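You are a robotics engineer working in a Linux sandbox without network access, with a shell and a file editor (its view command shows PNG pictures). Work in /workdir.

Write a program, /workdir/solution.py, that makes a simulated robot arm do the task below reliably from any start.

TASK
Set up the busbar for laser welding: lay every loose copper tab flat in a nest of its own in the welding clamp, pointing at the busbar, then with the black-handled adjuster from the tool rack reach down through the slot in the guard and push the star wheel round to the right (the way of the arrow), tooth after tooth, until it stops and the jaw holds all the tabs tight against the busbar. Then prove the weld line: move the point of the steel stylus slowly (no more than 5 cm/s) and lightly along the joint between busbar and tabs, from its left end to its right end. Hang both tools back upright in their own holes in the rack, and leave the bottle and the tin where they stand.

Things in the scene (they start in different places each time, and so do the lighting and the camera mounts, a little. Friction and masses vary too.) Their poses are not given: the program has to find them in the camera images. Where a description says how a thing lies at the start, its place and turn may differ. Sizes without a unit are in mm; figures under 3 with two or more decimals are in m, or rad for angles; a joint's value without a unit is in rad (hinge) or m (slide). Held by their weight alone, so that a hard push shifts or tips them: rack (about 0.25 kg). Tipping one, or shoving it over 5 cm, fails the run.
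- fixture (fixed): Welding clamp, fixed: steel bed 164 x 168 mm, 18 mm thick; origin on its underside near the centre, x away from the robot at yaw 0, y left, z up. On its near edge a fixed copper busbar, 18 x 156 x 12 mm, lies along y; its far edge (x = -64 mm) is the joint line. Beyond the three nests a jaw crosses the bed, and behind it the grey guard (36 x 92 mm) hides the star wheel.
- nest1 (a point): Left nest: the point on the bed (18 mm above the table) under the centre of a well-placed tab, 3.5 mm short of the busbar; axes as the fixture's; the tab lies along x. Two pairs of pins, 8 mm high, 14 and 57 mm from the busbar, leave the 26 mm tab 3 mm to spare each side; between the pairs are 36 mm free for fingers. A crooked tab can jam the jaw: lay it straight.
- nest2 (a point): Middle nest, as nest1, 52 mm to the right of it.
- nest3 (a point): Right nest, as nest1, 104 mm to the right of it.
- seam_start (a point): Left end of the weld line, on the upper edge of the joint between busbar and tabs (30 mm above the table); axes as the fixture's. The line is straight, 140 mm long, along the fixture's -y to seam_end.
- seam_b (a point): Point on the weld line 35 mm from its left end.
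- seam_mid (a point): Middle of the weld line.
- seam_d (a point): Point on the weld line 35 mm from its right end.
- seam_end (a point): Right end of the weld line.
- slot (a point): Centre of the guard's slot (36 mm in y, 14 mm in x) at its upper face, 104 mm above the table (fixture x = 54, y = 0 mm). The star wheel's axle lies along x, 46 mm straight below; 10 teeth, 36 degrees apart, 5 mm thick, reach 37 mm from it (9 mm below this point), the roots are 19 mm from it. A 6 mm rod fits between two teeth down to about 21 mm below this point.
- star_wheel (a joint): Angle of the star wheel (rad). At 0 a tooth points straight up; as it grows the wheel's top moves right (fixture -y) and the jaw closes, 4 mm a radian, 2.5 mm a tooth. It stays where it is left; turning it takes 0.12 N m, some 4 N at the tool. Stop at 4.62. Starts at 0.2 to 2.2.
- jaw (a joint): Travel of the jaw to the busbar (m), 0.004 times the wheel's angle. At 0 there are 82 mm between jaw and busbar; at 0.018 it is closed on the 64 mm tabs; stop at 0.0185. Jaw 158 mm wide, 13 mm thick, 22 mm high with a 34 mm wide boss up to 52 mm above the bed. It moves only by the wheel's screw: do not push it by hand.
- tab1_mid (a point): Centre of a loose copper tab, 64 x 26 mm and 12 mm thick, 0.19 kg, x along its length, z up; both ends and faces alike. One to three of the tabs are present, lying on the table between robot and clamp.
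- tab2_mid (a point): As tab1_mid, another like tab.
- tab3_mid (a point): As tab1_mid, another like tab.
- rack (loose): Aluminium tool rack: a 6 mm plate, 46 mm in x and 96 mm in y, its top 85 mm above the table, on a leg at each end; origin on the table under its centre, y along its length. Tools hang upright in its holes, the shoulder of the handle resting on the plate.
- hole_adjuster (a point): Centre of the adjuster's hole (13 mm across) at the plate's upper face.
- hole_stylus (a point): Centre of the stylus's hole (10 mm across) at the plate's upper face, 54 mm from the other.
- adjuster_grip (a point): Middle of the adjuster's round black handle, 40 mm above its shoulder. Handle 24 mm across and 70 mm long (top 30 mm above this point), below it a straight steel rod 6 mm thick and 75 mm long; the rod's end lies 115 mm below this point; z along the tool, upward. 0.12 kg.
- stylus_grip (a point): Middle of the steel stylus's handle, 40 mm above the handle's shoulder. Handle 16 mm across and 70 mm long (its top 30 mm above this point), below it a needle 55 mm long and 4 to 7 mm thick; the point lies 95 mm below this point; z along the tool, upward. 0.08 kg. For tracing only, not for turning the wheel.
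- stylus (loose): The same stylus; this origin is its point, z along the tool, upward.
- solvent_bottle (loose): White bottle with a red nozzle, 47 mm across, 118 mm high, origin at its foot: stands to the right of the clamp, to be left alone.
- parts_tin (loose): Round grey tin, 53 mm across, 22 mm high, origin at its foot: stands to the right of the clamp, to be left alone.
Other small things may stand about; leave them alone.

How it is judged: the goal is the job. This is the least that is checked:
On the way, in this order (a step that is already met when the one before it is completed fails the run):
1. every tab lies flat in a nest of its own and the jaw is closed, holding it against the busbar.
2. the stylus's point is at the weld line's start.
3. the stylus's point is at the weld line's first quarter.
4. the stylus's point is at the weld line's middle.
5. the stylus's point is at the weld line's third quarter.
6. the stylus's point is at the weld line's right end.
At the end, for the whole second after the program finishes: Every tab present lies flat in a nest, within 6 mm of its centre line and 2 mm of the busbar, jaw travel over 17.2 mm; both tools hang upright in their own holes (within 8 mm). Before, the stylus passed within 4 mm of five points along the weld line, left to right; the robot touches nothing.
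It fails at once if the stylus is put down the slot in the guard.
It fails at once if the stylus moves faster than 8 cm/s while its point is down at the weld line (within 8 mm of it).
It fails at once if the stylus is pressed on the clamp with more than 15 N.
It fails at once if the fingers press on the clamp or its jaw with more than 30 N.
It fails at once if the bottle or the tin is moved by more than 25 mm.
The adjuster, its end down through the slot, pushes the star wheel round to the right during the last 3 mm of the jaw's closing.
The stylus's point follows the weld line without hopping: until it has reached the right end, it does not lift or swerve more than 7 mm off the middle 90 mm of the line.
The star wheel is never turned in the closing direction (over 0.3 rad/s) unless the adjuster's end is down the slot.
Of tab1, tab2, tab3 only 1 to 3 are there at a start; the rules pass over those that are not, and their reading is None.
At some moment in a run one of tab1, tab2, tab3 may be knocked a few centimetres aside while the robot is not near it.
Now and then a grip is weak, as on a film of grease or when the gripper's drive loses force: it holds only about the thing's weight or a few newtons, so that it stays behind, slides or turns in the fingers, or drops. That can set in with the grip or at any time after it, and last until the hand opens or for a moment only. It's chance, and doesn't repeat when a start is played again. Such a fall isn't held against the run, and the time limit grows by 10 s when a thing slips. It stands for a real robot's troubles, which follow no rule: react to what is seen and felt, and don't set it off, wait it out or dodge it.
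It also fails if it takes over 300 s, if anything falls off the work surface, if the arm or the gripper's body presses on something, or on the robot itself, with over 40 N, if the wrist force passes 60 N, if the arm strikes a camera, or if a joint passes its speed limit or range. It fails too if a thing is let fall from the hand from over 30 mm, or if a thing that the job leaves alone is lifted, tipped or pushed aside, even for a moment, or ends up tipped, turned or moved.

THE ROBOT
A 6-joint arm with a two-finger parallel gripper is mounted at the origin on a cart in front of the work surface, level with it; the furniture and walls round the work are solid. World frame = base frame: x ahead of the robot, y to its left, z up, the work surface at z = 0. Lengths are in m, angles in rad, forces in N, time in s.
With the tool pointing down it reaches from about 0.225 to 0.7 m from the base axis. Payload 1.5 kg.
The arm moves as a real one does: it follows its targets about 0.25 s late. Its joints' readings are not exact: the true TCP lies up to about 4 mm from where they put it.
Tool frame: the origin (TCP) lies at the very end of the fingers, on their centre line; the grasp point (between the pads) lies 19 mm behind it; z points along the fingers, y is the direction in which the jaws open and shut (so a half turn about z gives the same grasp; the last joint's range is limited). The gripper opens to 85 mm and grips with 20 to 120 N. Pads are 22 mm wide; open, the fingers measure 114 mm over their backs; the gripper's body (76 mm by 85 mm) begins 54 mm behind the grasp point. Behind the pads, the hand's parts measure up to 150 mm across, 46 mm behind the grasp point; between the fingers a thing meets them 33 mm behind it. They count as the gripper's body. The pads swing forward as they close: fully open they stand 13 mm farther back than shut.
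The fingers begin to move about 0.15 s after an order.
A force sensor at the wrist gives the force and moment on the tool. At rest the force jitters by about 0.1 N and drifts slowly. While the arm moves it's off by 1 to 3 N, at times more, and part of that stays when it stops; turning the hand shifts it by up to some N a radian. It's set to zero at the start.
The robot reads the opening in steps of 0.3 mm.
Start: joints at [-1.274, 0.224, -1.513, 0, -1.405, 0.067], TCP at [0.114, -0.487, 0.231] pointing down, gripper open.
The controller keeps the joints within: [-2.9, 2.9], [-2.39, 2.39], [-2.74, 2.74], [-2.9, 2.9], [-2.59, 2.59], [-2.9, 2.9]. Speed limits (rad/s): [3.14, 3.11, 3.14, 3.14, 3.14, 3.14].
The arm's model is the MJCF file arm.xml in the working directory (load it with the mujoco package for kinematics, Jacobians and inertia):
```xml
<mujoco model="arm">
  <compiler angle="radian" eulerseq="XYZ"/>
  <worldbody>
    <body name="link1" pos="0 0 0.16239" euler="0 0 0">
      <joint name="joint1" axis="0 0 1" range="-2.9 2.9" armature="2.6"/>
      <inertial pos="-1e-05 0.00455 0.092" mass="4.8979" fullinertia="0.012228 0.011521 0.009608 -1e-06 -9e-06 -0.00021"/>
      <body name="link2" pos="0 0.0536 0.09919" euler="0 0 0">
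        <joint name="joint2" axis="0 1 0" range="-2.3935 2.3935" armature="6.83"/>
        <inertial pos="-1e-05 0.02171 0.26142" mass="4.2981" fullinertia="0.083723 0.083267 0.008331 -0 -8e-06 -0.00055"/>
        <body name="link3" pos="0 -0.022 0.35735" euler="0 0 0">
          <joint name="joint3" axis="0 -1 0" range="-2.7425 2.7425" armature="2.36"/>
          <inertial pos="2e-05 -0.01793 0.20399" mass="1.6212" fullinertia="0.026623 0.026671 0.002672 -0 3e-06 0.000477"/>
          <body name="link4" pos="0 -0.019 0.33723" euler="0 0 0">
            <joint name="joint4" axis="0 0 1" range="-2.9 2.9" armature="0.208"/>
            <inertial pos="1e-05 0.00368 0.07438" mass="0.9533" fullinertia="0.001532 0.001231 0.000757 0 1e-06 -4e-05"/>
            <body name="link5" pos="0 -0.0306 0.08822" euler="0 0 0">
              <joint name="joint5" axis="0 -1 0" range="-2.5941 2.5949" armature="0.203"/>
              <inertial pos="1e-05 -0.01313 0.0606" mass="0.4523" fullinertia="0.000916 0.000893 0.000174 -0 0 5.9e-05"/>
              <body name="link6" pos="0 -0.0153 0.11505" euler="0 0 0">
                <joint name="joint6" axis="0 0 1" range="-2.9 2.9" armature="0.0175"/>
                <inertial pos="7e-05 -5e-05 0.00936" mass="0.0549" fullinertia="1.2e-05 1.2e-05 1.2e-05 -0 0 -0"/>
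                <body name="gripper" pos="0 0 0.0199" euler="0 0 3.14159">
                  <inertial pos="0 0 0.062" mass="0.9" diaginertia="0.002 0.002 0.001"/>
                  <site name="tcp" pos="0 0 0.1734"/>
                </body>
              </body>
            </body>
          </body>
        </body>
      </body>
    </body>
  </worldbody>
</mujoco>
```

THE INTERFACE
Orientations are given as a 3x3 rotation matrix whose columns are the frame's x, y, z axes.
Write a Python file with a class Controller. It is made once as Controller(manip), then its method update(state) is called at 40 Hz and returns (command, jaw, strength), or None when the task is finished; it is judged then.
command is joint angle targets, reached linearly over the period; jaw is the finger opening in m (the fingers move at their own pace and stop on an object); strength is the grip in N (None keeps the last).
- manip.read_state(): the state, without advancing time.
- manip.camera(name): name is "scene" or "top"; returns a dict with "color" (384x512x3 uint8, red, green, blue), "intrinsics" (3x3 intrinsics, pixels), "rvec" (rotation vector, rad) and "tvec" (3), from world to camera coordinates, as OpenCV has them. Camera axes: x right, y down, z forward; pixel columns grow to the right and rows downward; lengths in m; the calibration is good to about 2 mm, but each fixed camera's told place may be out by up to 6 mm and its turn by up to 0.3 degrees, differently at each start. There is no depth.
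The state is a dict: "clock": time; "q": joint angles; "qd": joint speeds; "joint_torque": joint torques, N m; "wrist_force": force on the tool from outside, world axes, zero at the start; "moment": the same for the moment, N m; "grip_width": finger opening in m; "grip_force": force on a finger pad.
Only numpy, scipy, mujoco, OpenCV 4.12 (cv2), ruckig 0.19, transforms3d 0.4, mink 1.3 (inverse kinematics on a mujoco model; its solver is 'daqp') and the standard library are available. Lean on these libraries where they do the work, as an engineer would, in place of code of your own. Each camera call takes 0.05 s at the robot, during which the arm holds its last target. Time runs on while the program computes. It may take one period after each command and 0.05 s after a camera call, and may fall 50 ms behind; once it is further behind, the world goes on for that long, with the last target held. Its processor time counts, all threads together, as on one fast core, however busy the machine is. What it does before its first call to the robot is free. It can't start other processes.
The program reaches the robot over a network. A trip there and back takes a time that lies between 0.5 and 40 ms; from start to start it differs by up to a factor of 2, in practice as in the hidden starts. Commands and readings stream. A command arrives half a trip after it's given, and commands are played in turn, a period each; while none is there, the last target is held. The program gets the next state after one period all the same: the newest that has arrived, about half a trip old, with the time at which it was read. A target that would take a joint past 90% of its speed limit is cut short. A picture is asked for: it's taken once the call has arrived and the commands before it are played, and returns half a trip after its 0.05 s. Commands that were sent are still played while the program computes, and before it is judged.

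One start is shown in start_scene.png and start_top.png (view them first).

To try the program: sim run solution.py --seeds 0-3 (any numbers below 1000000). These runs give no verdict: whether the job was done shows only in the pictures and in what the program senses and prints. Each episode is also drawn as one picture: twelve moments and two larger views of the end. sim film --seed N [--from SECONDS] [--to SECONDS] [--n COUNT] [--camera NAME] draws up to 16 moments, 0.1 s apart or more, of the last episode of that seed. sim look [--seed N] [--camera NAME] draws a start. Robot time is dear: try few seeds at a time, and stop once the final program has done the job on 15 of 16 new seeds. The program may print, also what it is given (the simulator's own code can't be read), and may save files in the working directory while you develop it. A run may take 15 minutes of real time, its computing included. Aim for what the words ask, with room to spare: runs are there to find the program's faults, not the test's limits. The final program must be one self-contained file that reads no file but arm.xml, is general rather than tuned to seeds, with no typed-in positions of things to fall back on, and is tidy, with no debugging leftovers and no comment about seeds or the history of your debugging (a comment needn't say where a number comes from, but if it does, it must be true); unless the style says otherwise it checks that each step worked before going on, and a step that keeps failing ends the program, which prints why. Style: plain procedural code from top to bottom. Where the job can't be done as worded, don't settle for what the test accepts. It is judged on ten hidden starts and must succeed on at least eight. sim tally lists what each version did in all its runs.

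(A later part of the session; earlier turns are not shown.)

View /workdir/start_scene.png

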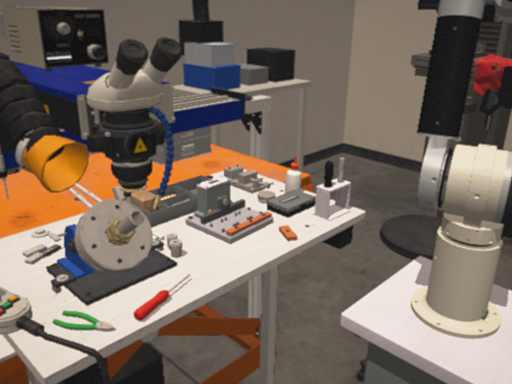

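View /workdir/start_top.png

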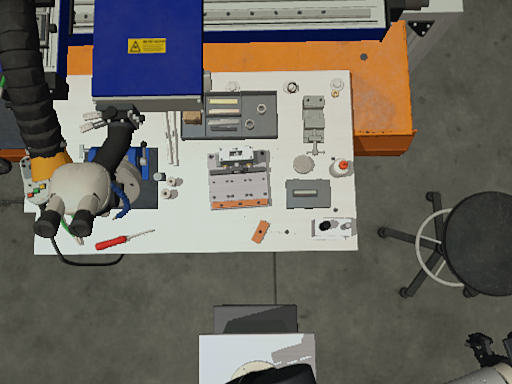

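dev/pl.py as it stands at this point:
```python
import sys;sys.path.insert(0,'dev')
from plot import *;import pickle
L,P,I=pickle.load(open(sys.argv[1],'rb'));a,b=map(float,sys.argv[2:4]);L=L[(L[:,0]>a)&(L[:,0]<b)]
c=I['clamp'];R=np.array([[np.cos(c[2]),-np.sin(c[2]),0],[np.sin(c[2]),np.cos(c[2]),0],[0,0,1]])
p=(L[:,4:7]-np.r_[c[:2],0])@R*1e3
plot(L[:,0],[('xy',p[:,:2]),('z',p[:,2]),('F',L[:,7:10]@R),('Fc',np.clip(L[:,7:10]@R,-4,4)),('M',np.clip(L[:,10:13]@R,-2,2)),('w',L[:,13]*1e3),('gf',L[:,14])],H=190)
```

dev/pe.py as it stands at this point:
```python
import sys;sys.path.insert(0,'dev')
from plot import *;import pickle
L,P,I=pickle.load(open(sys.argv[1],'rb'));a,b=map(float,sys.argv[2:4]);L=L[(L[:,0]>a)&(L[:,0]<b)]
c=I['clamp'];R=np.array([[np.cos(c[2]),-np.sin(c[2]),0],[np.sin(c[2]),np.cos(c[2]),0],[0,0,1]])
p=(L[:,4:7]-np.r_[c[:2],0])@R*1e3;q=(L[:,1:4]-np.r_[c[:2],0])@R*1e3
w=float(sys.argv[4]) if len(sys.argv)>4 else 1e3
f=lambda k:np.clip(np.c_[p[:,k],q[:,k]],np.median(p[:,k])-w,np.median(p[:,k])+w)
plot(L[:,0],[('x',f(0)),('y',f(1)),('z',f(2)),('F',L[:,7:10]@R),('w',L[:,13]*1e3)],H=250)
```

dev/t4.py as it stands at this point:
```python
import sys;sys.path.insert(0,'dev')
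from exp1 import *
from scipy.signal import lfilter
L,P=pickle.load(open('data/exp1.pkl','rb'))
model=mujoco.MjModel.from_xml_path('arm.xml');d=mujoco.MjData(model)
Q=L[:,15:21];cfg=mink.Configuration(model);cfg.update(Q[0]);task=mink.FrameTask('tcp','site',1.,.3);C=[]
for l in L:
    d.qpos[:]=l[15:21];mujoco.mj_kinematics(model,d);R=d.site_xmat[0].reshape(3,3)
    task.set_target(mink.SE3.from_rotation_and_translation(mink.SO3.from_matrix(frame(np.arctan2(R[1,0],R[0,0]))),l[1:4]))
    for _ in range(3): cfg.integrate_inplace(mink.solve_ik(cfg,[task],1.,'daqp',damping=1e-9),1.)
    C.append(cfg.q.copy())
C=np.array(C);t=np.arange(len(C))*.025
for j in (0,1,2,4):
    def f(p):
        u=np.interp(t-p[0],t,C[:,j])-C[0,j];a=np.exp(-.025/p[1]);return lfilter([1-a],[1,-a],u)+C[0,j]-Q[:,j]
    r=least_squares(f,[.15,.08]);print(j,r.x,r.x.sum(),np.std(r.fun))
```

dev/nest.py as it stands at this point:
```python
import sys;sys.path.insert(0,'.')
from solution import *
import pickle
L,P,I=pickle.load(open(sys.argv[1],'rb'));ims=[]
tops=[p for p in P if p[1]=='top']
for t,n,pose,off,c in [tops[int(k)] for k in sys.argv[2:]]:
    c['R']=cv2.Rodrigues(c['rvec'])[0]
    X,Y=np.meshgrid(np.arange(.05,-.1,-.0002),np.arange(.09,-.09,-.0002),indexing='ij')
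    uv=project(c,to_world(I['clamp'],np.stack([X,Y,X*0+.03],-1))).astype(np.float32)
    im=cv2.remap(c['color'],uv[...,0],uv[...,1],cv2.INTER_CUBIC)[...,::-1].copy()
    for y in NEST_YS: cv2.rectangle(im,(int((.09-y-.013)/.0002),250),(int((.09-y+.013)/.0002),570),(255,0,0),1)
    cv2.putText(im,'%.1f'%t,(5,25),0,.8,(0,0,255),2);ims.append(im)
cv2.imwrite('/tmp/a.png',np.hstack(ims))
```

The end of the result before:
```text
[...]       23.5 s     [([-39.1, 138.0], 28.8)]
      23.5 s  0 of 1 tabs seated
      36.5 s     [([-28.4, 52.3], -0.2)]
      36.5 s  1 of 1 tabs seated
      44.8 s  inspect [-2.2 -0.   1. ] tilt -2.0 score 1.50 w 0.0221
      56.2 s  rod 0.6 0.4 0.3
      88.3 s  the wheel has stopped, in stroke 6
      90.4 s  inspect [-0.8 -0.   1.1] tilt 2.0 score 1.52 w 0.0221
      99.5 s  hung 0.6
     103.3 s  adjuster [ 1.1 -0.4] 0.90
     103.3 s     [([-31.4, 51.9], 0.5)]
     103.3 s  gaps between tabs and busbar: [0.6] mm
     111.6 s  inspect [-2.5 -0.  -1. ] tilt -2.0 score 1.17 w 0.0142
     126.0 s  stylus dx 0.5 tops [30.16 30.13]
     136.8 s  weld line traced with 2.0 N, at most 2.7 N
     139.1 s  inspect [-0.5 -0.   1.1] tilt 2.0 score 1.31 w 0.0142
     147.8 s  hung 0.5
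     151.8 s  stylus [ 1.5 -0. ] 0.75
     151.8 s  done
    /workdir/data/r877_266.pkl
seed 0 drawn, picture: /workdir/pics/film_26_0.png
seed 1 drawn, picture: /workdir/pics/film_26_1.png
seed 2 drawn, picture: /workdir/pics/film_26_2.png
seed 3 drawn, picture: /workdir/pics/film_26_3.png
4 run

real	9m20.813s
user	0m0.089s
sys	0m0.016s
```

```bash
cd /workdir; python dev/pl.py data/r559_292.pkl 88 145; cp /tmp/p.png /tmp/q.png;  python dev/pe.py data/r791_807.pkl 152 164 3
```

View /workdir/pics/film_26_0.png

View /tmp/q.png

View /tmp/p.png

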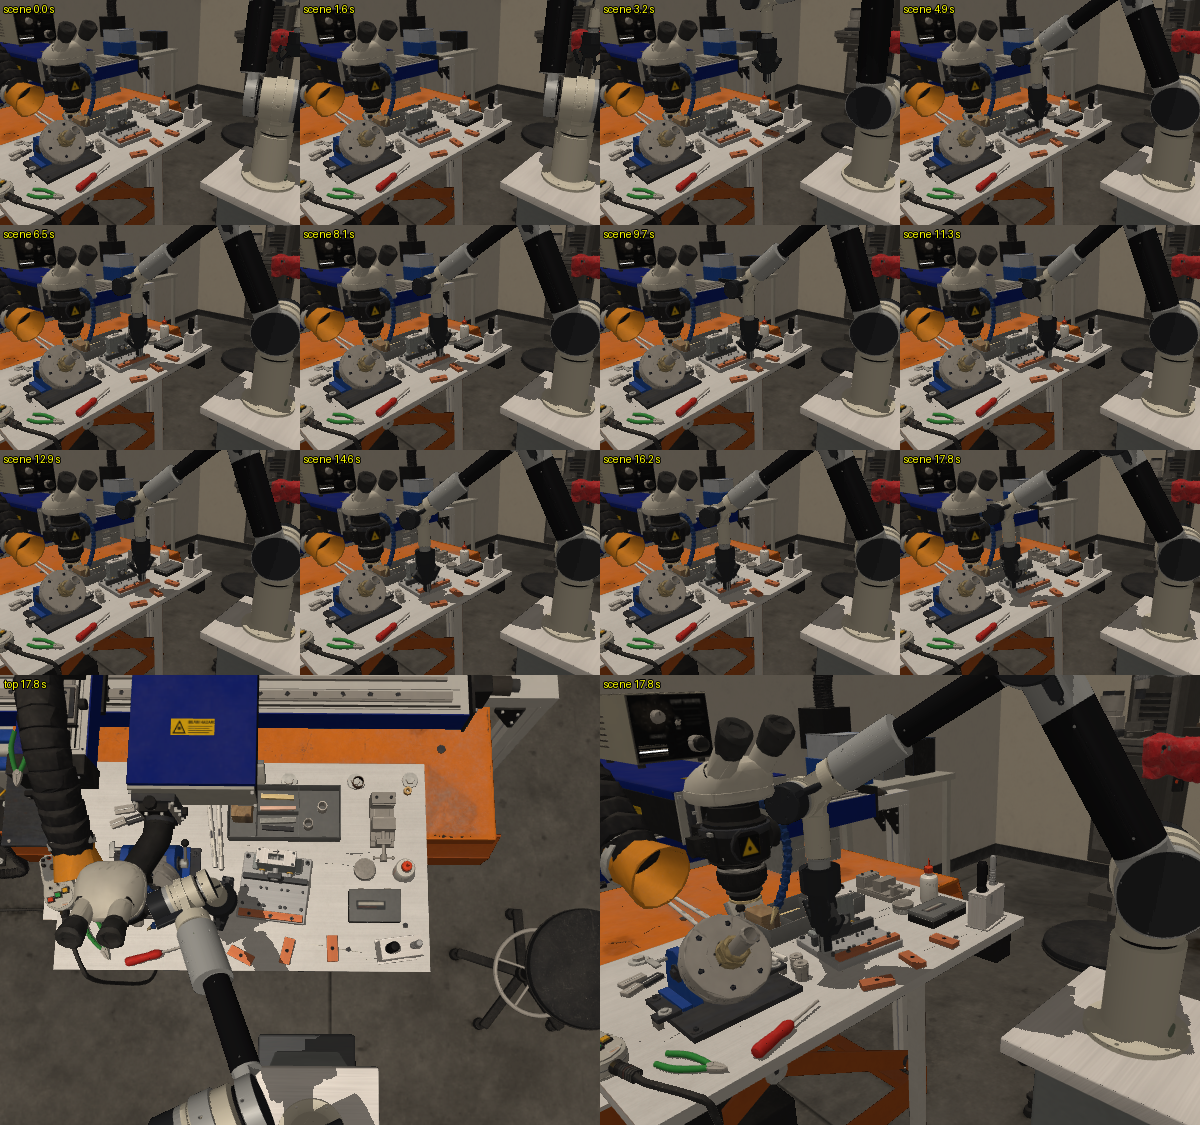

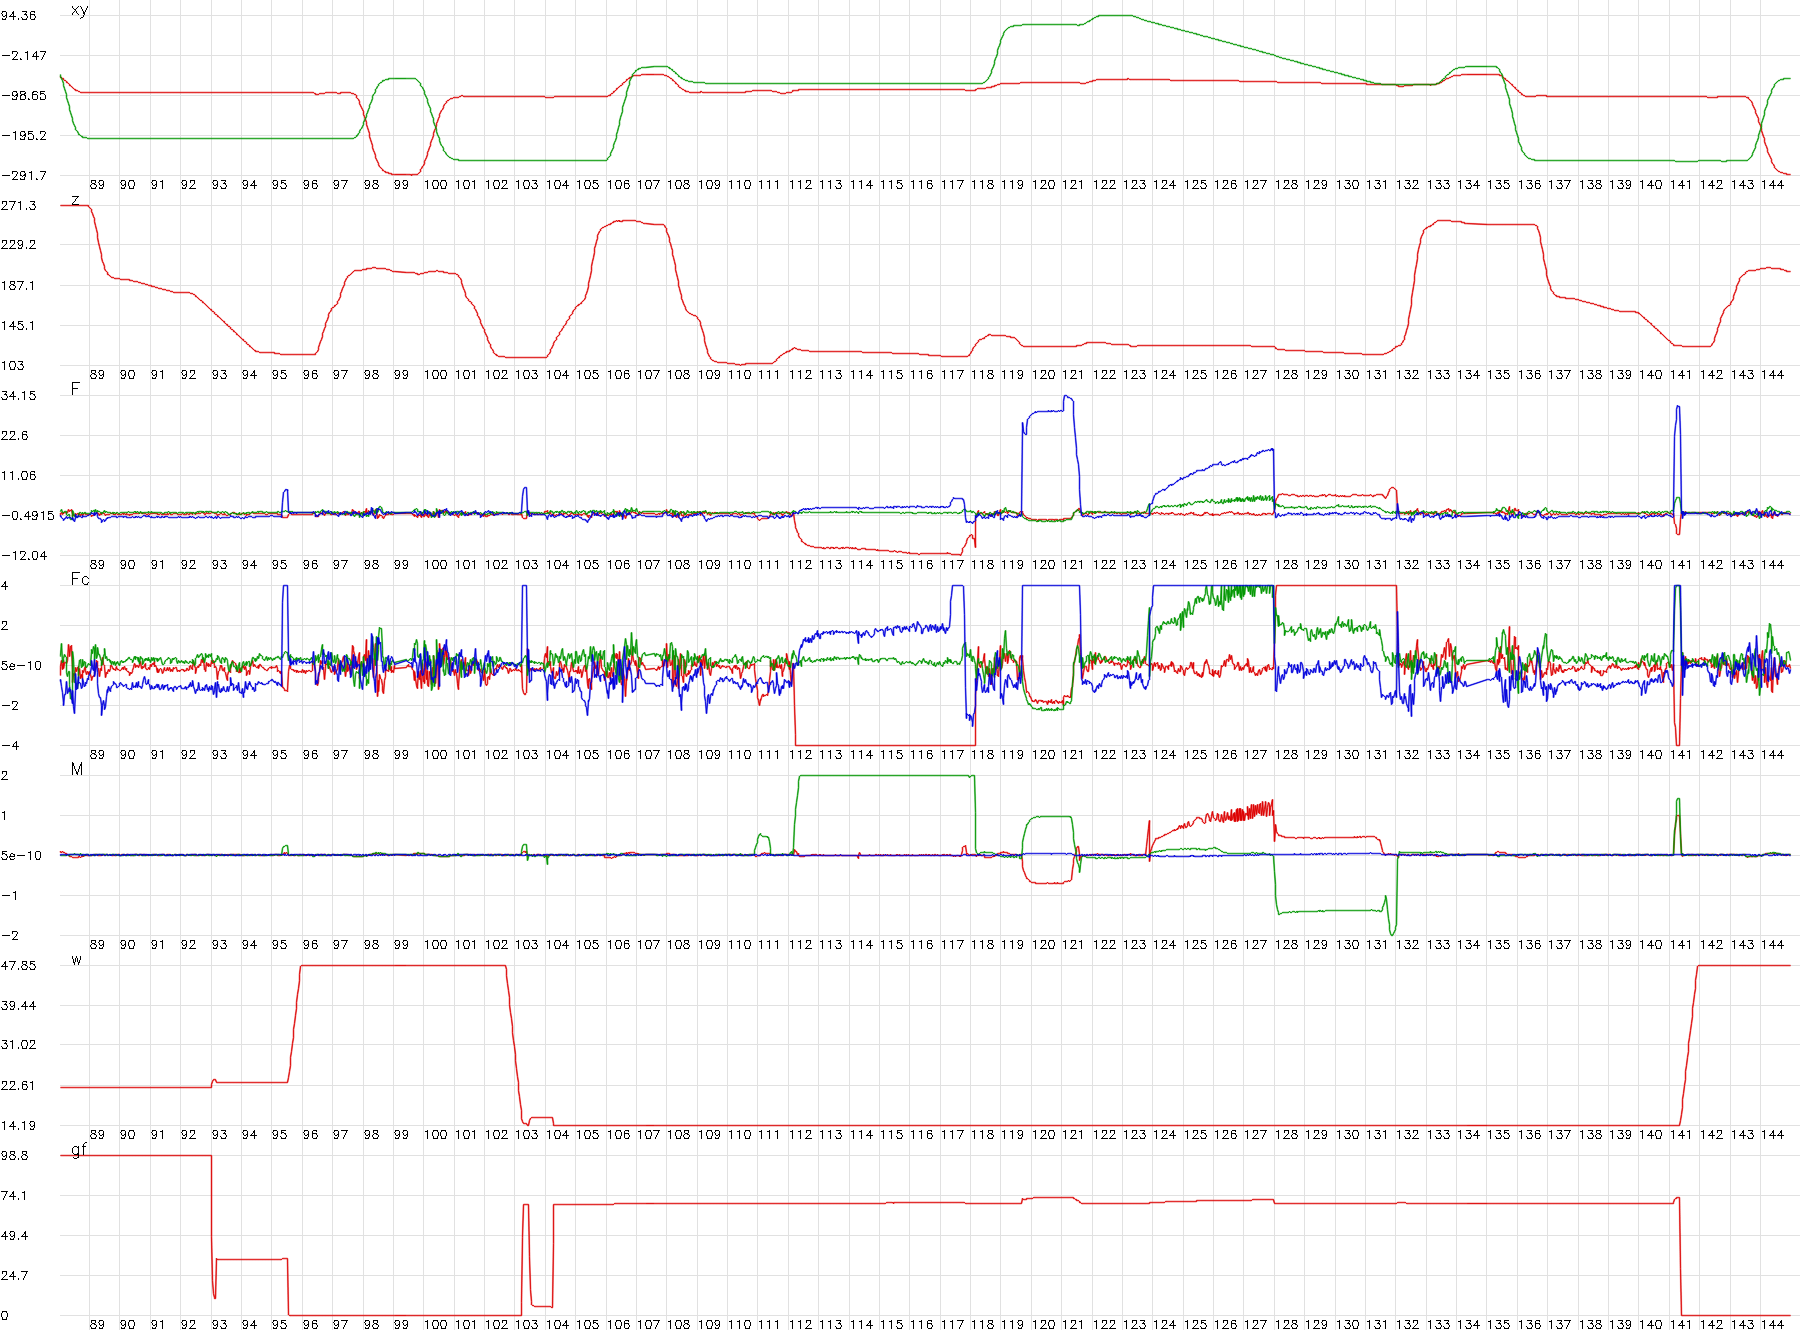

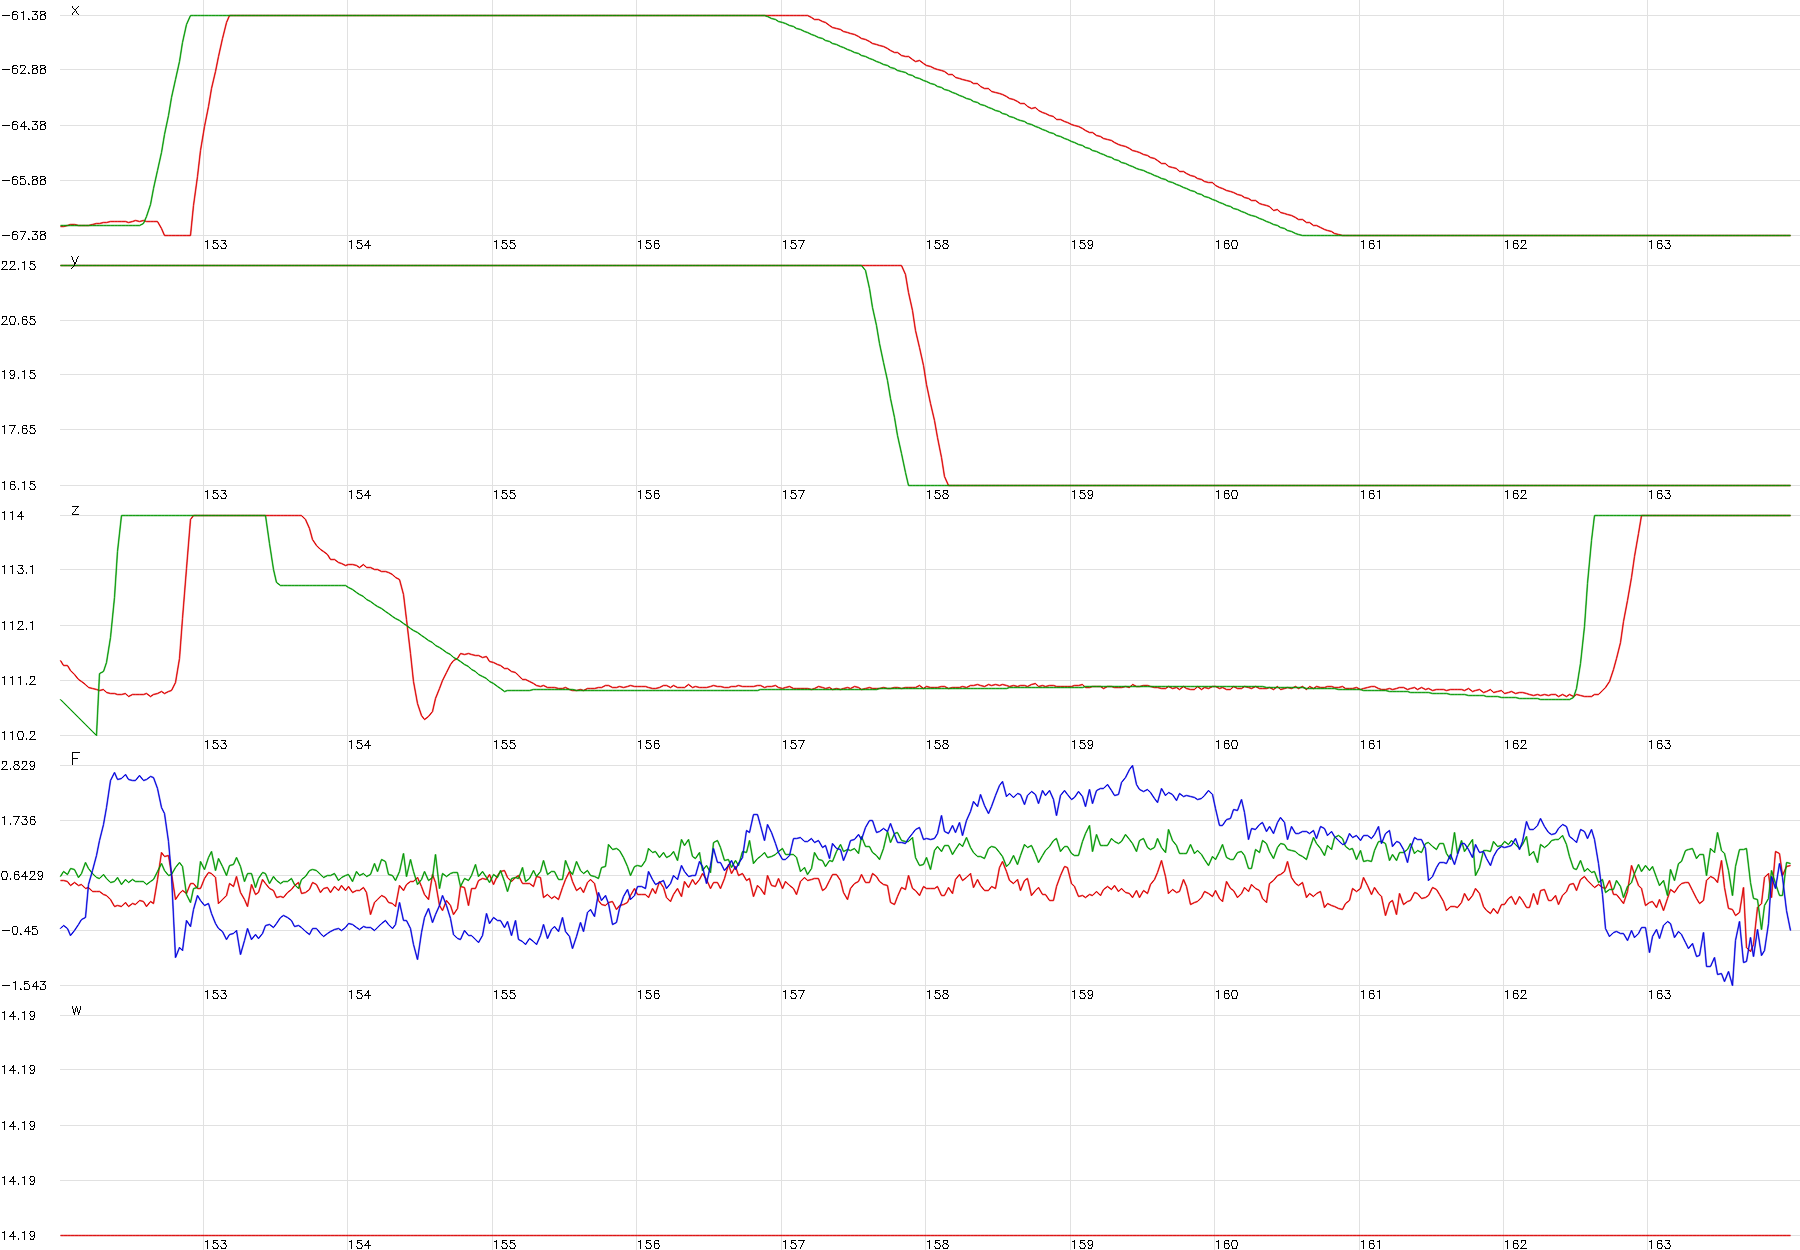

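```bash
cd /workdir; python - <<'E'
import pickle,cv2,numpy as np
L,P=pickle.load(open('data/exp1.pkl','rb'))
def grid(c,x0,x1,y0,y1,f):
    a=cv2.resize(c['color'][y0:y1,x0:x1,::-1],None,fx=f,fy=f,interpolation=cv2.INTER_CUBIC)
    for x in range((x0+19)//20*20,x1,20): cv2.putText(a,'|%d'%x,(int((x-x0+.5)*f)-2,12),0,.45,(0,0,255))
    for y in range((y0+19)//20*20,y1,20): cv2.putText(a,'-%d'%y,(0,int((y-y0+.5)*f)+4),0,.45,(0,0,255))
    return a
cv2.imwrite('/tmp/a.png',np.hstack([grid(P[0][0],20,210,110,320,5),grid(P[0][1],50,240,10,220,5)]))
E
```

View /tmp/a.png

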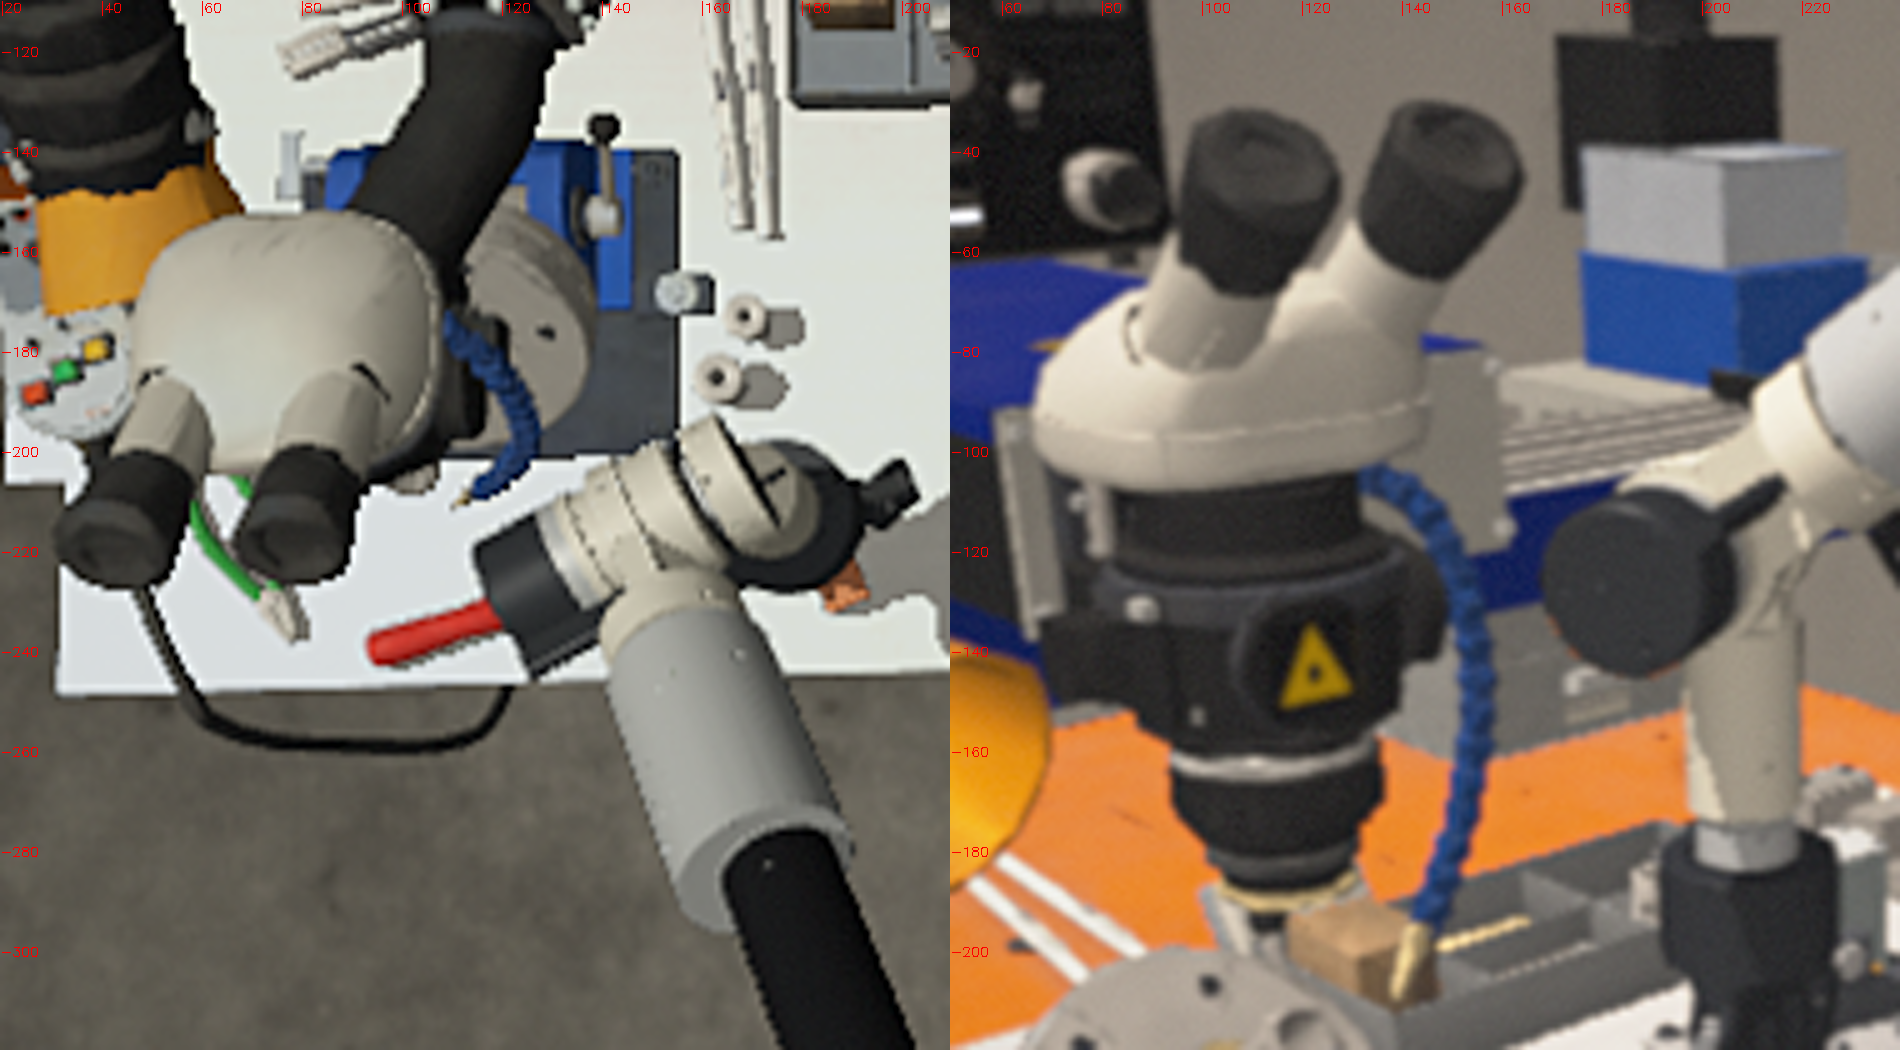

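```bash
cd /workdir; python - <<'E'
import pickle,cv2,numpy as np,mujoco
np.set_printoptions(suppress=True,precision=3)
L,P=pickle.load(open('data/exp1.pkl','rb'))
def PM(c): return c['intrinsics']@np.c_[cv2.Rodrigues(c['rvec'])[0],c['tvec']]
def tri(a,b):
    a=np.array([20+a[0]/5-.5,110+a[1]/5-.5]);b=np.array([50+(b[0]-950)/5-.5,10+b[1]/5-.5])
    X=cv2.triangulatePoints(PM(P[0][0]),PM(P[0][1]),a[:,None],b[:,None])[:,0];X=X/X[3]
    r=[ (PM(c)@X)[:2]/(PM(c)@X)[2]-u for c,u in zip(P[0],(a,b))]
    return X[:3],np.linalg.norm(r).round(1)
for n,a,b in [('eyeR',(290,545),(1455,145)),('eyeL',(110,545),(1265,170)),('eyeRbase',(320,400),(1385,310)),('hosetip',(455,503),(1395,995)),('hosetop',(452,320),(1370,475)),('hosemid',(500,380),(1455,560)),('hosemid2',(520,420),(1475,680)),('hoselow',(515,465),(1462,810)),('cap',(500,612),(1625,592)),('rim',(435,330),(1425,385)),('dome',(285,330),(1230,340))]: print(n,*tri(a,b))
i=np.argmin(abs(L[:,0]-13.7));m=mujoco.MjModel.from_xml_path('arm.xml');d=mujoco.MjData(m);d.qpos[:]=L[i,15:21];mujoco.mj_kinematics(m,d)
print(d.xpos,d.xmat[5].reshape(3,3))
cap=tri((500,612),(1625,592))[0];print((cap-d.xpos[5])@d.xmat[5].reshape(3,3))
E
```

```text
eyeR [0.413 0.338 0.471] 2.0
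eyeL [0.414 0.407 0.469] 3.5
eyeRbase [0.472 0.34  0.417] 8.0
hosetip [0.462 0.359 0.17 ] 2.0
hosetop [0.522 0.312 0.347] 1.9
hosemid [0.498 0.297 0.317] 3.7
hosemid2 [0.486 0.299 0.273] 3.2
hoselow [0.473 0.315 0.228] 1.3
cap [0.395 0.296 0.323] 2.7
rim [0.506 0.304 0.383] 7.2
dome [0.51  0.367 0.403] 0.4
[[ 0.     0.     0.   ]
 [ 0.     0.     0.162]
 [-0.025  0.047  0.262]
 [ 0.116  0.096  0.587]
 [ 0.361  0.204  0.381]
 [ 0.438  0.209  0.328]
 [ 0.445  0.195  0.213]
 [ 0.445  0.195  0.193]] [[-0.886 -0.464 -0.   ]
 [-0.464  0.886 -0.   ]
 [ 0.    -0.    -1.   ]]
[-0.002  0.097  0.005]
```

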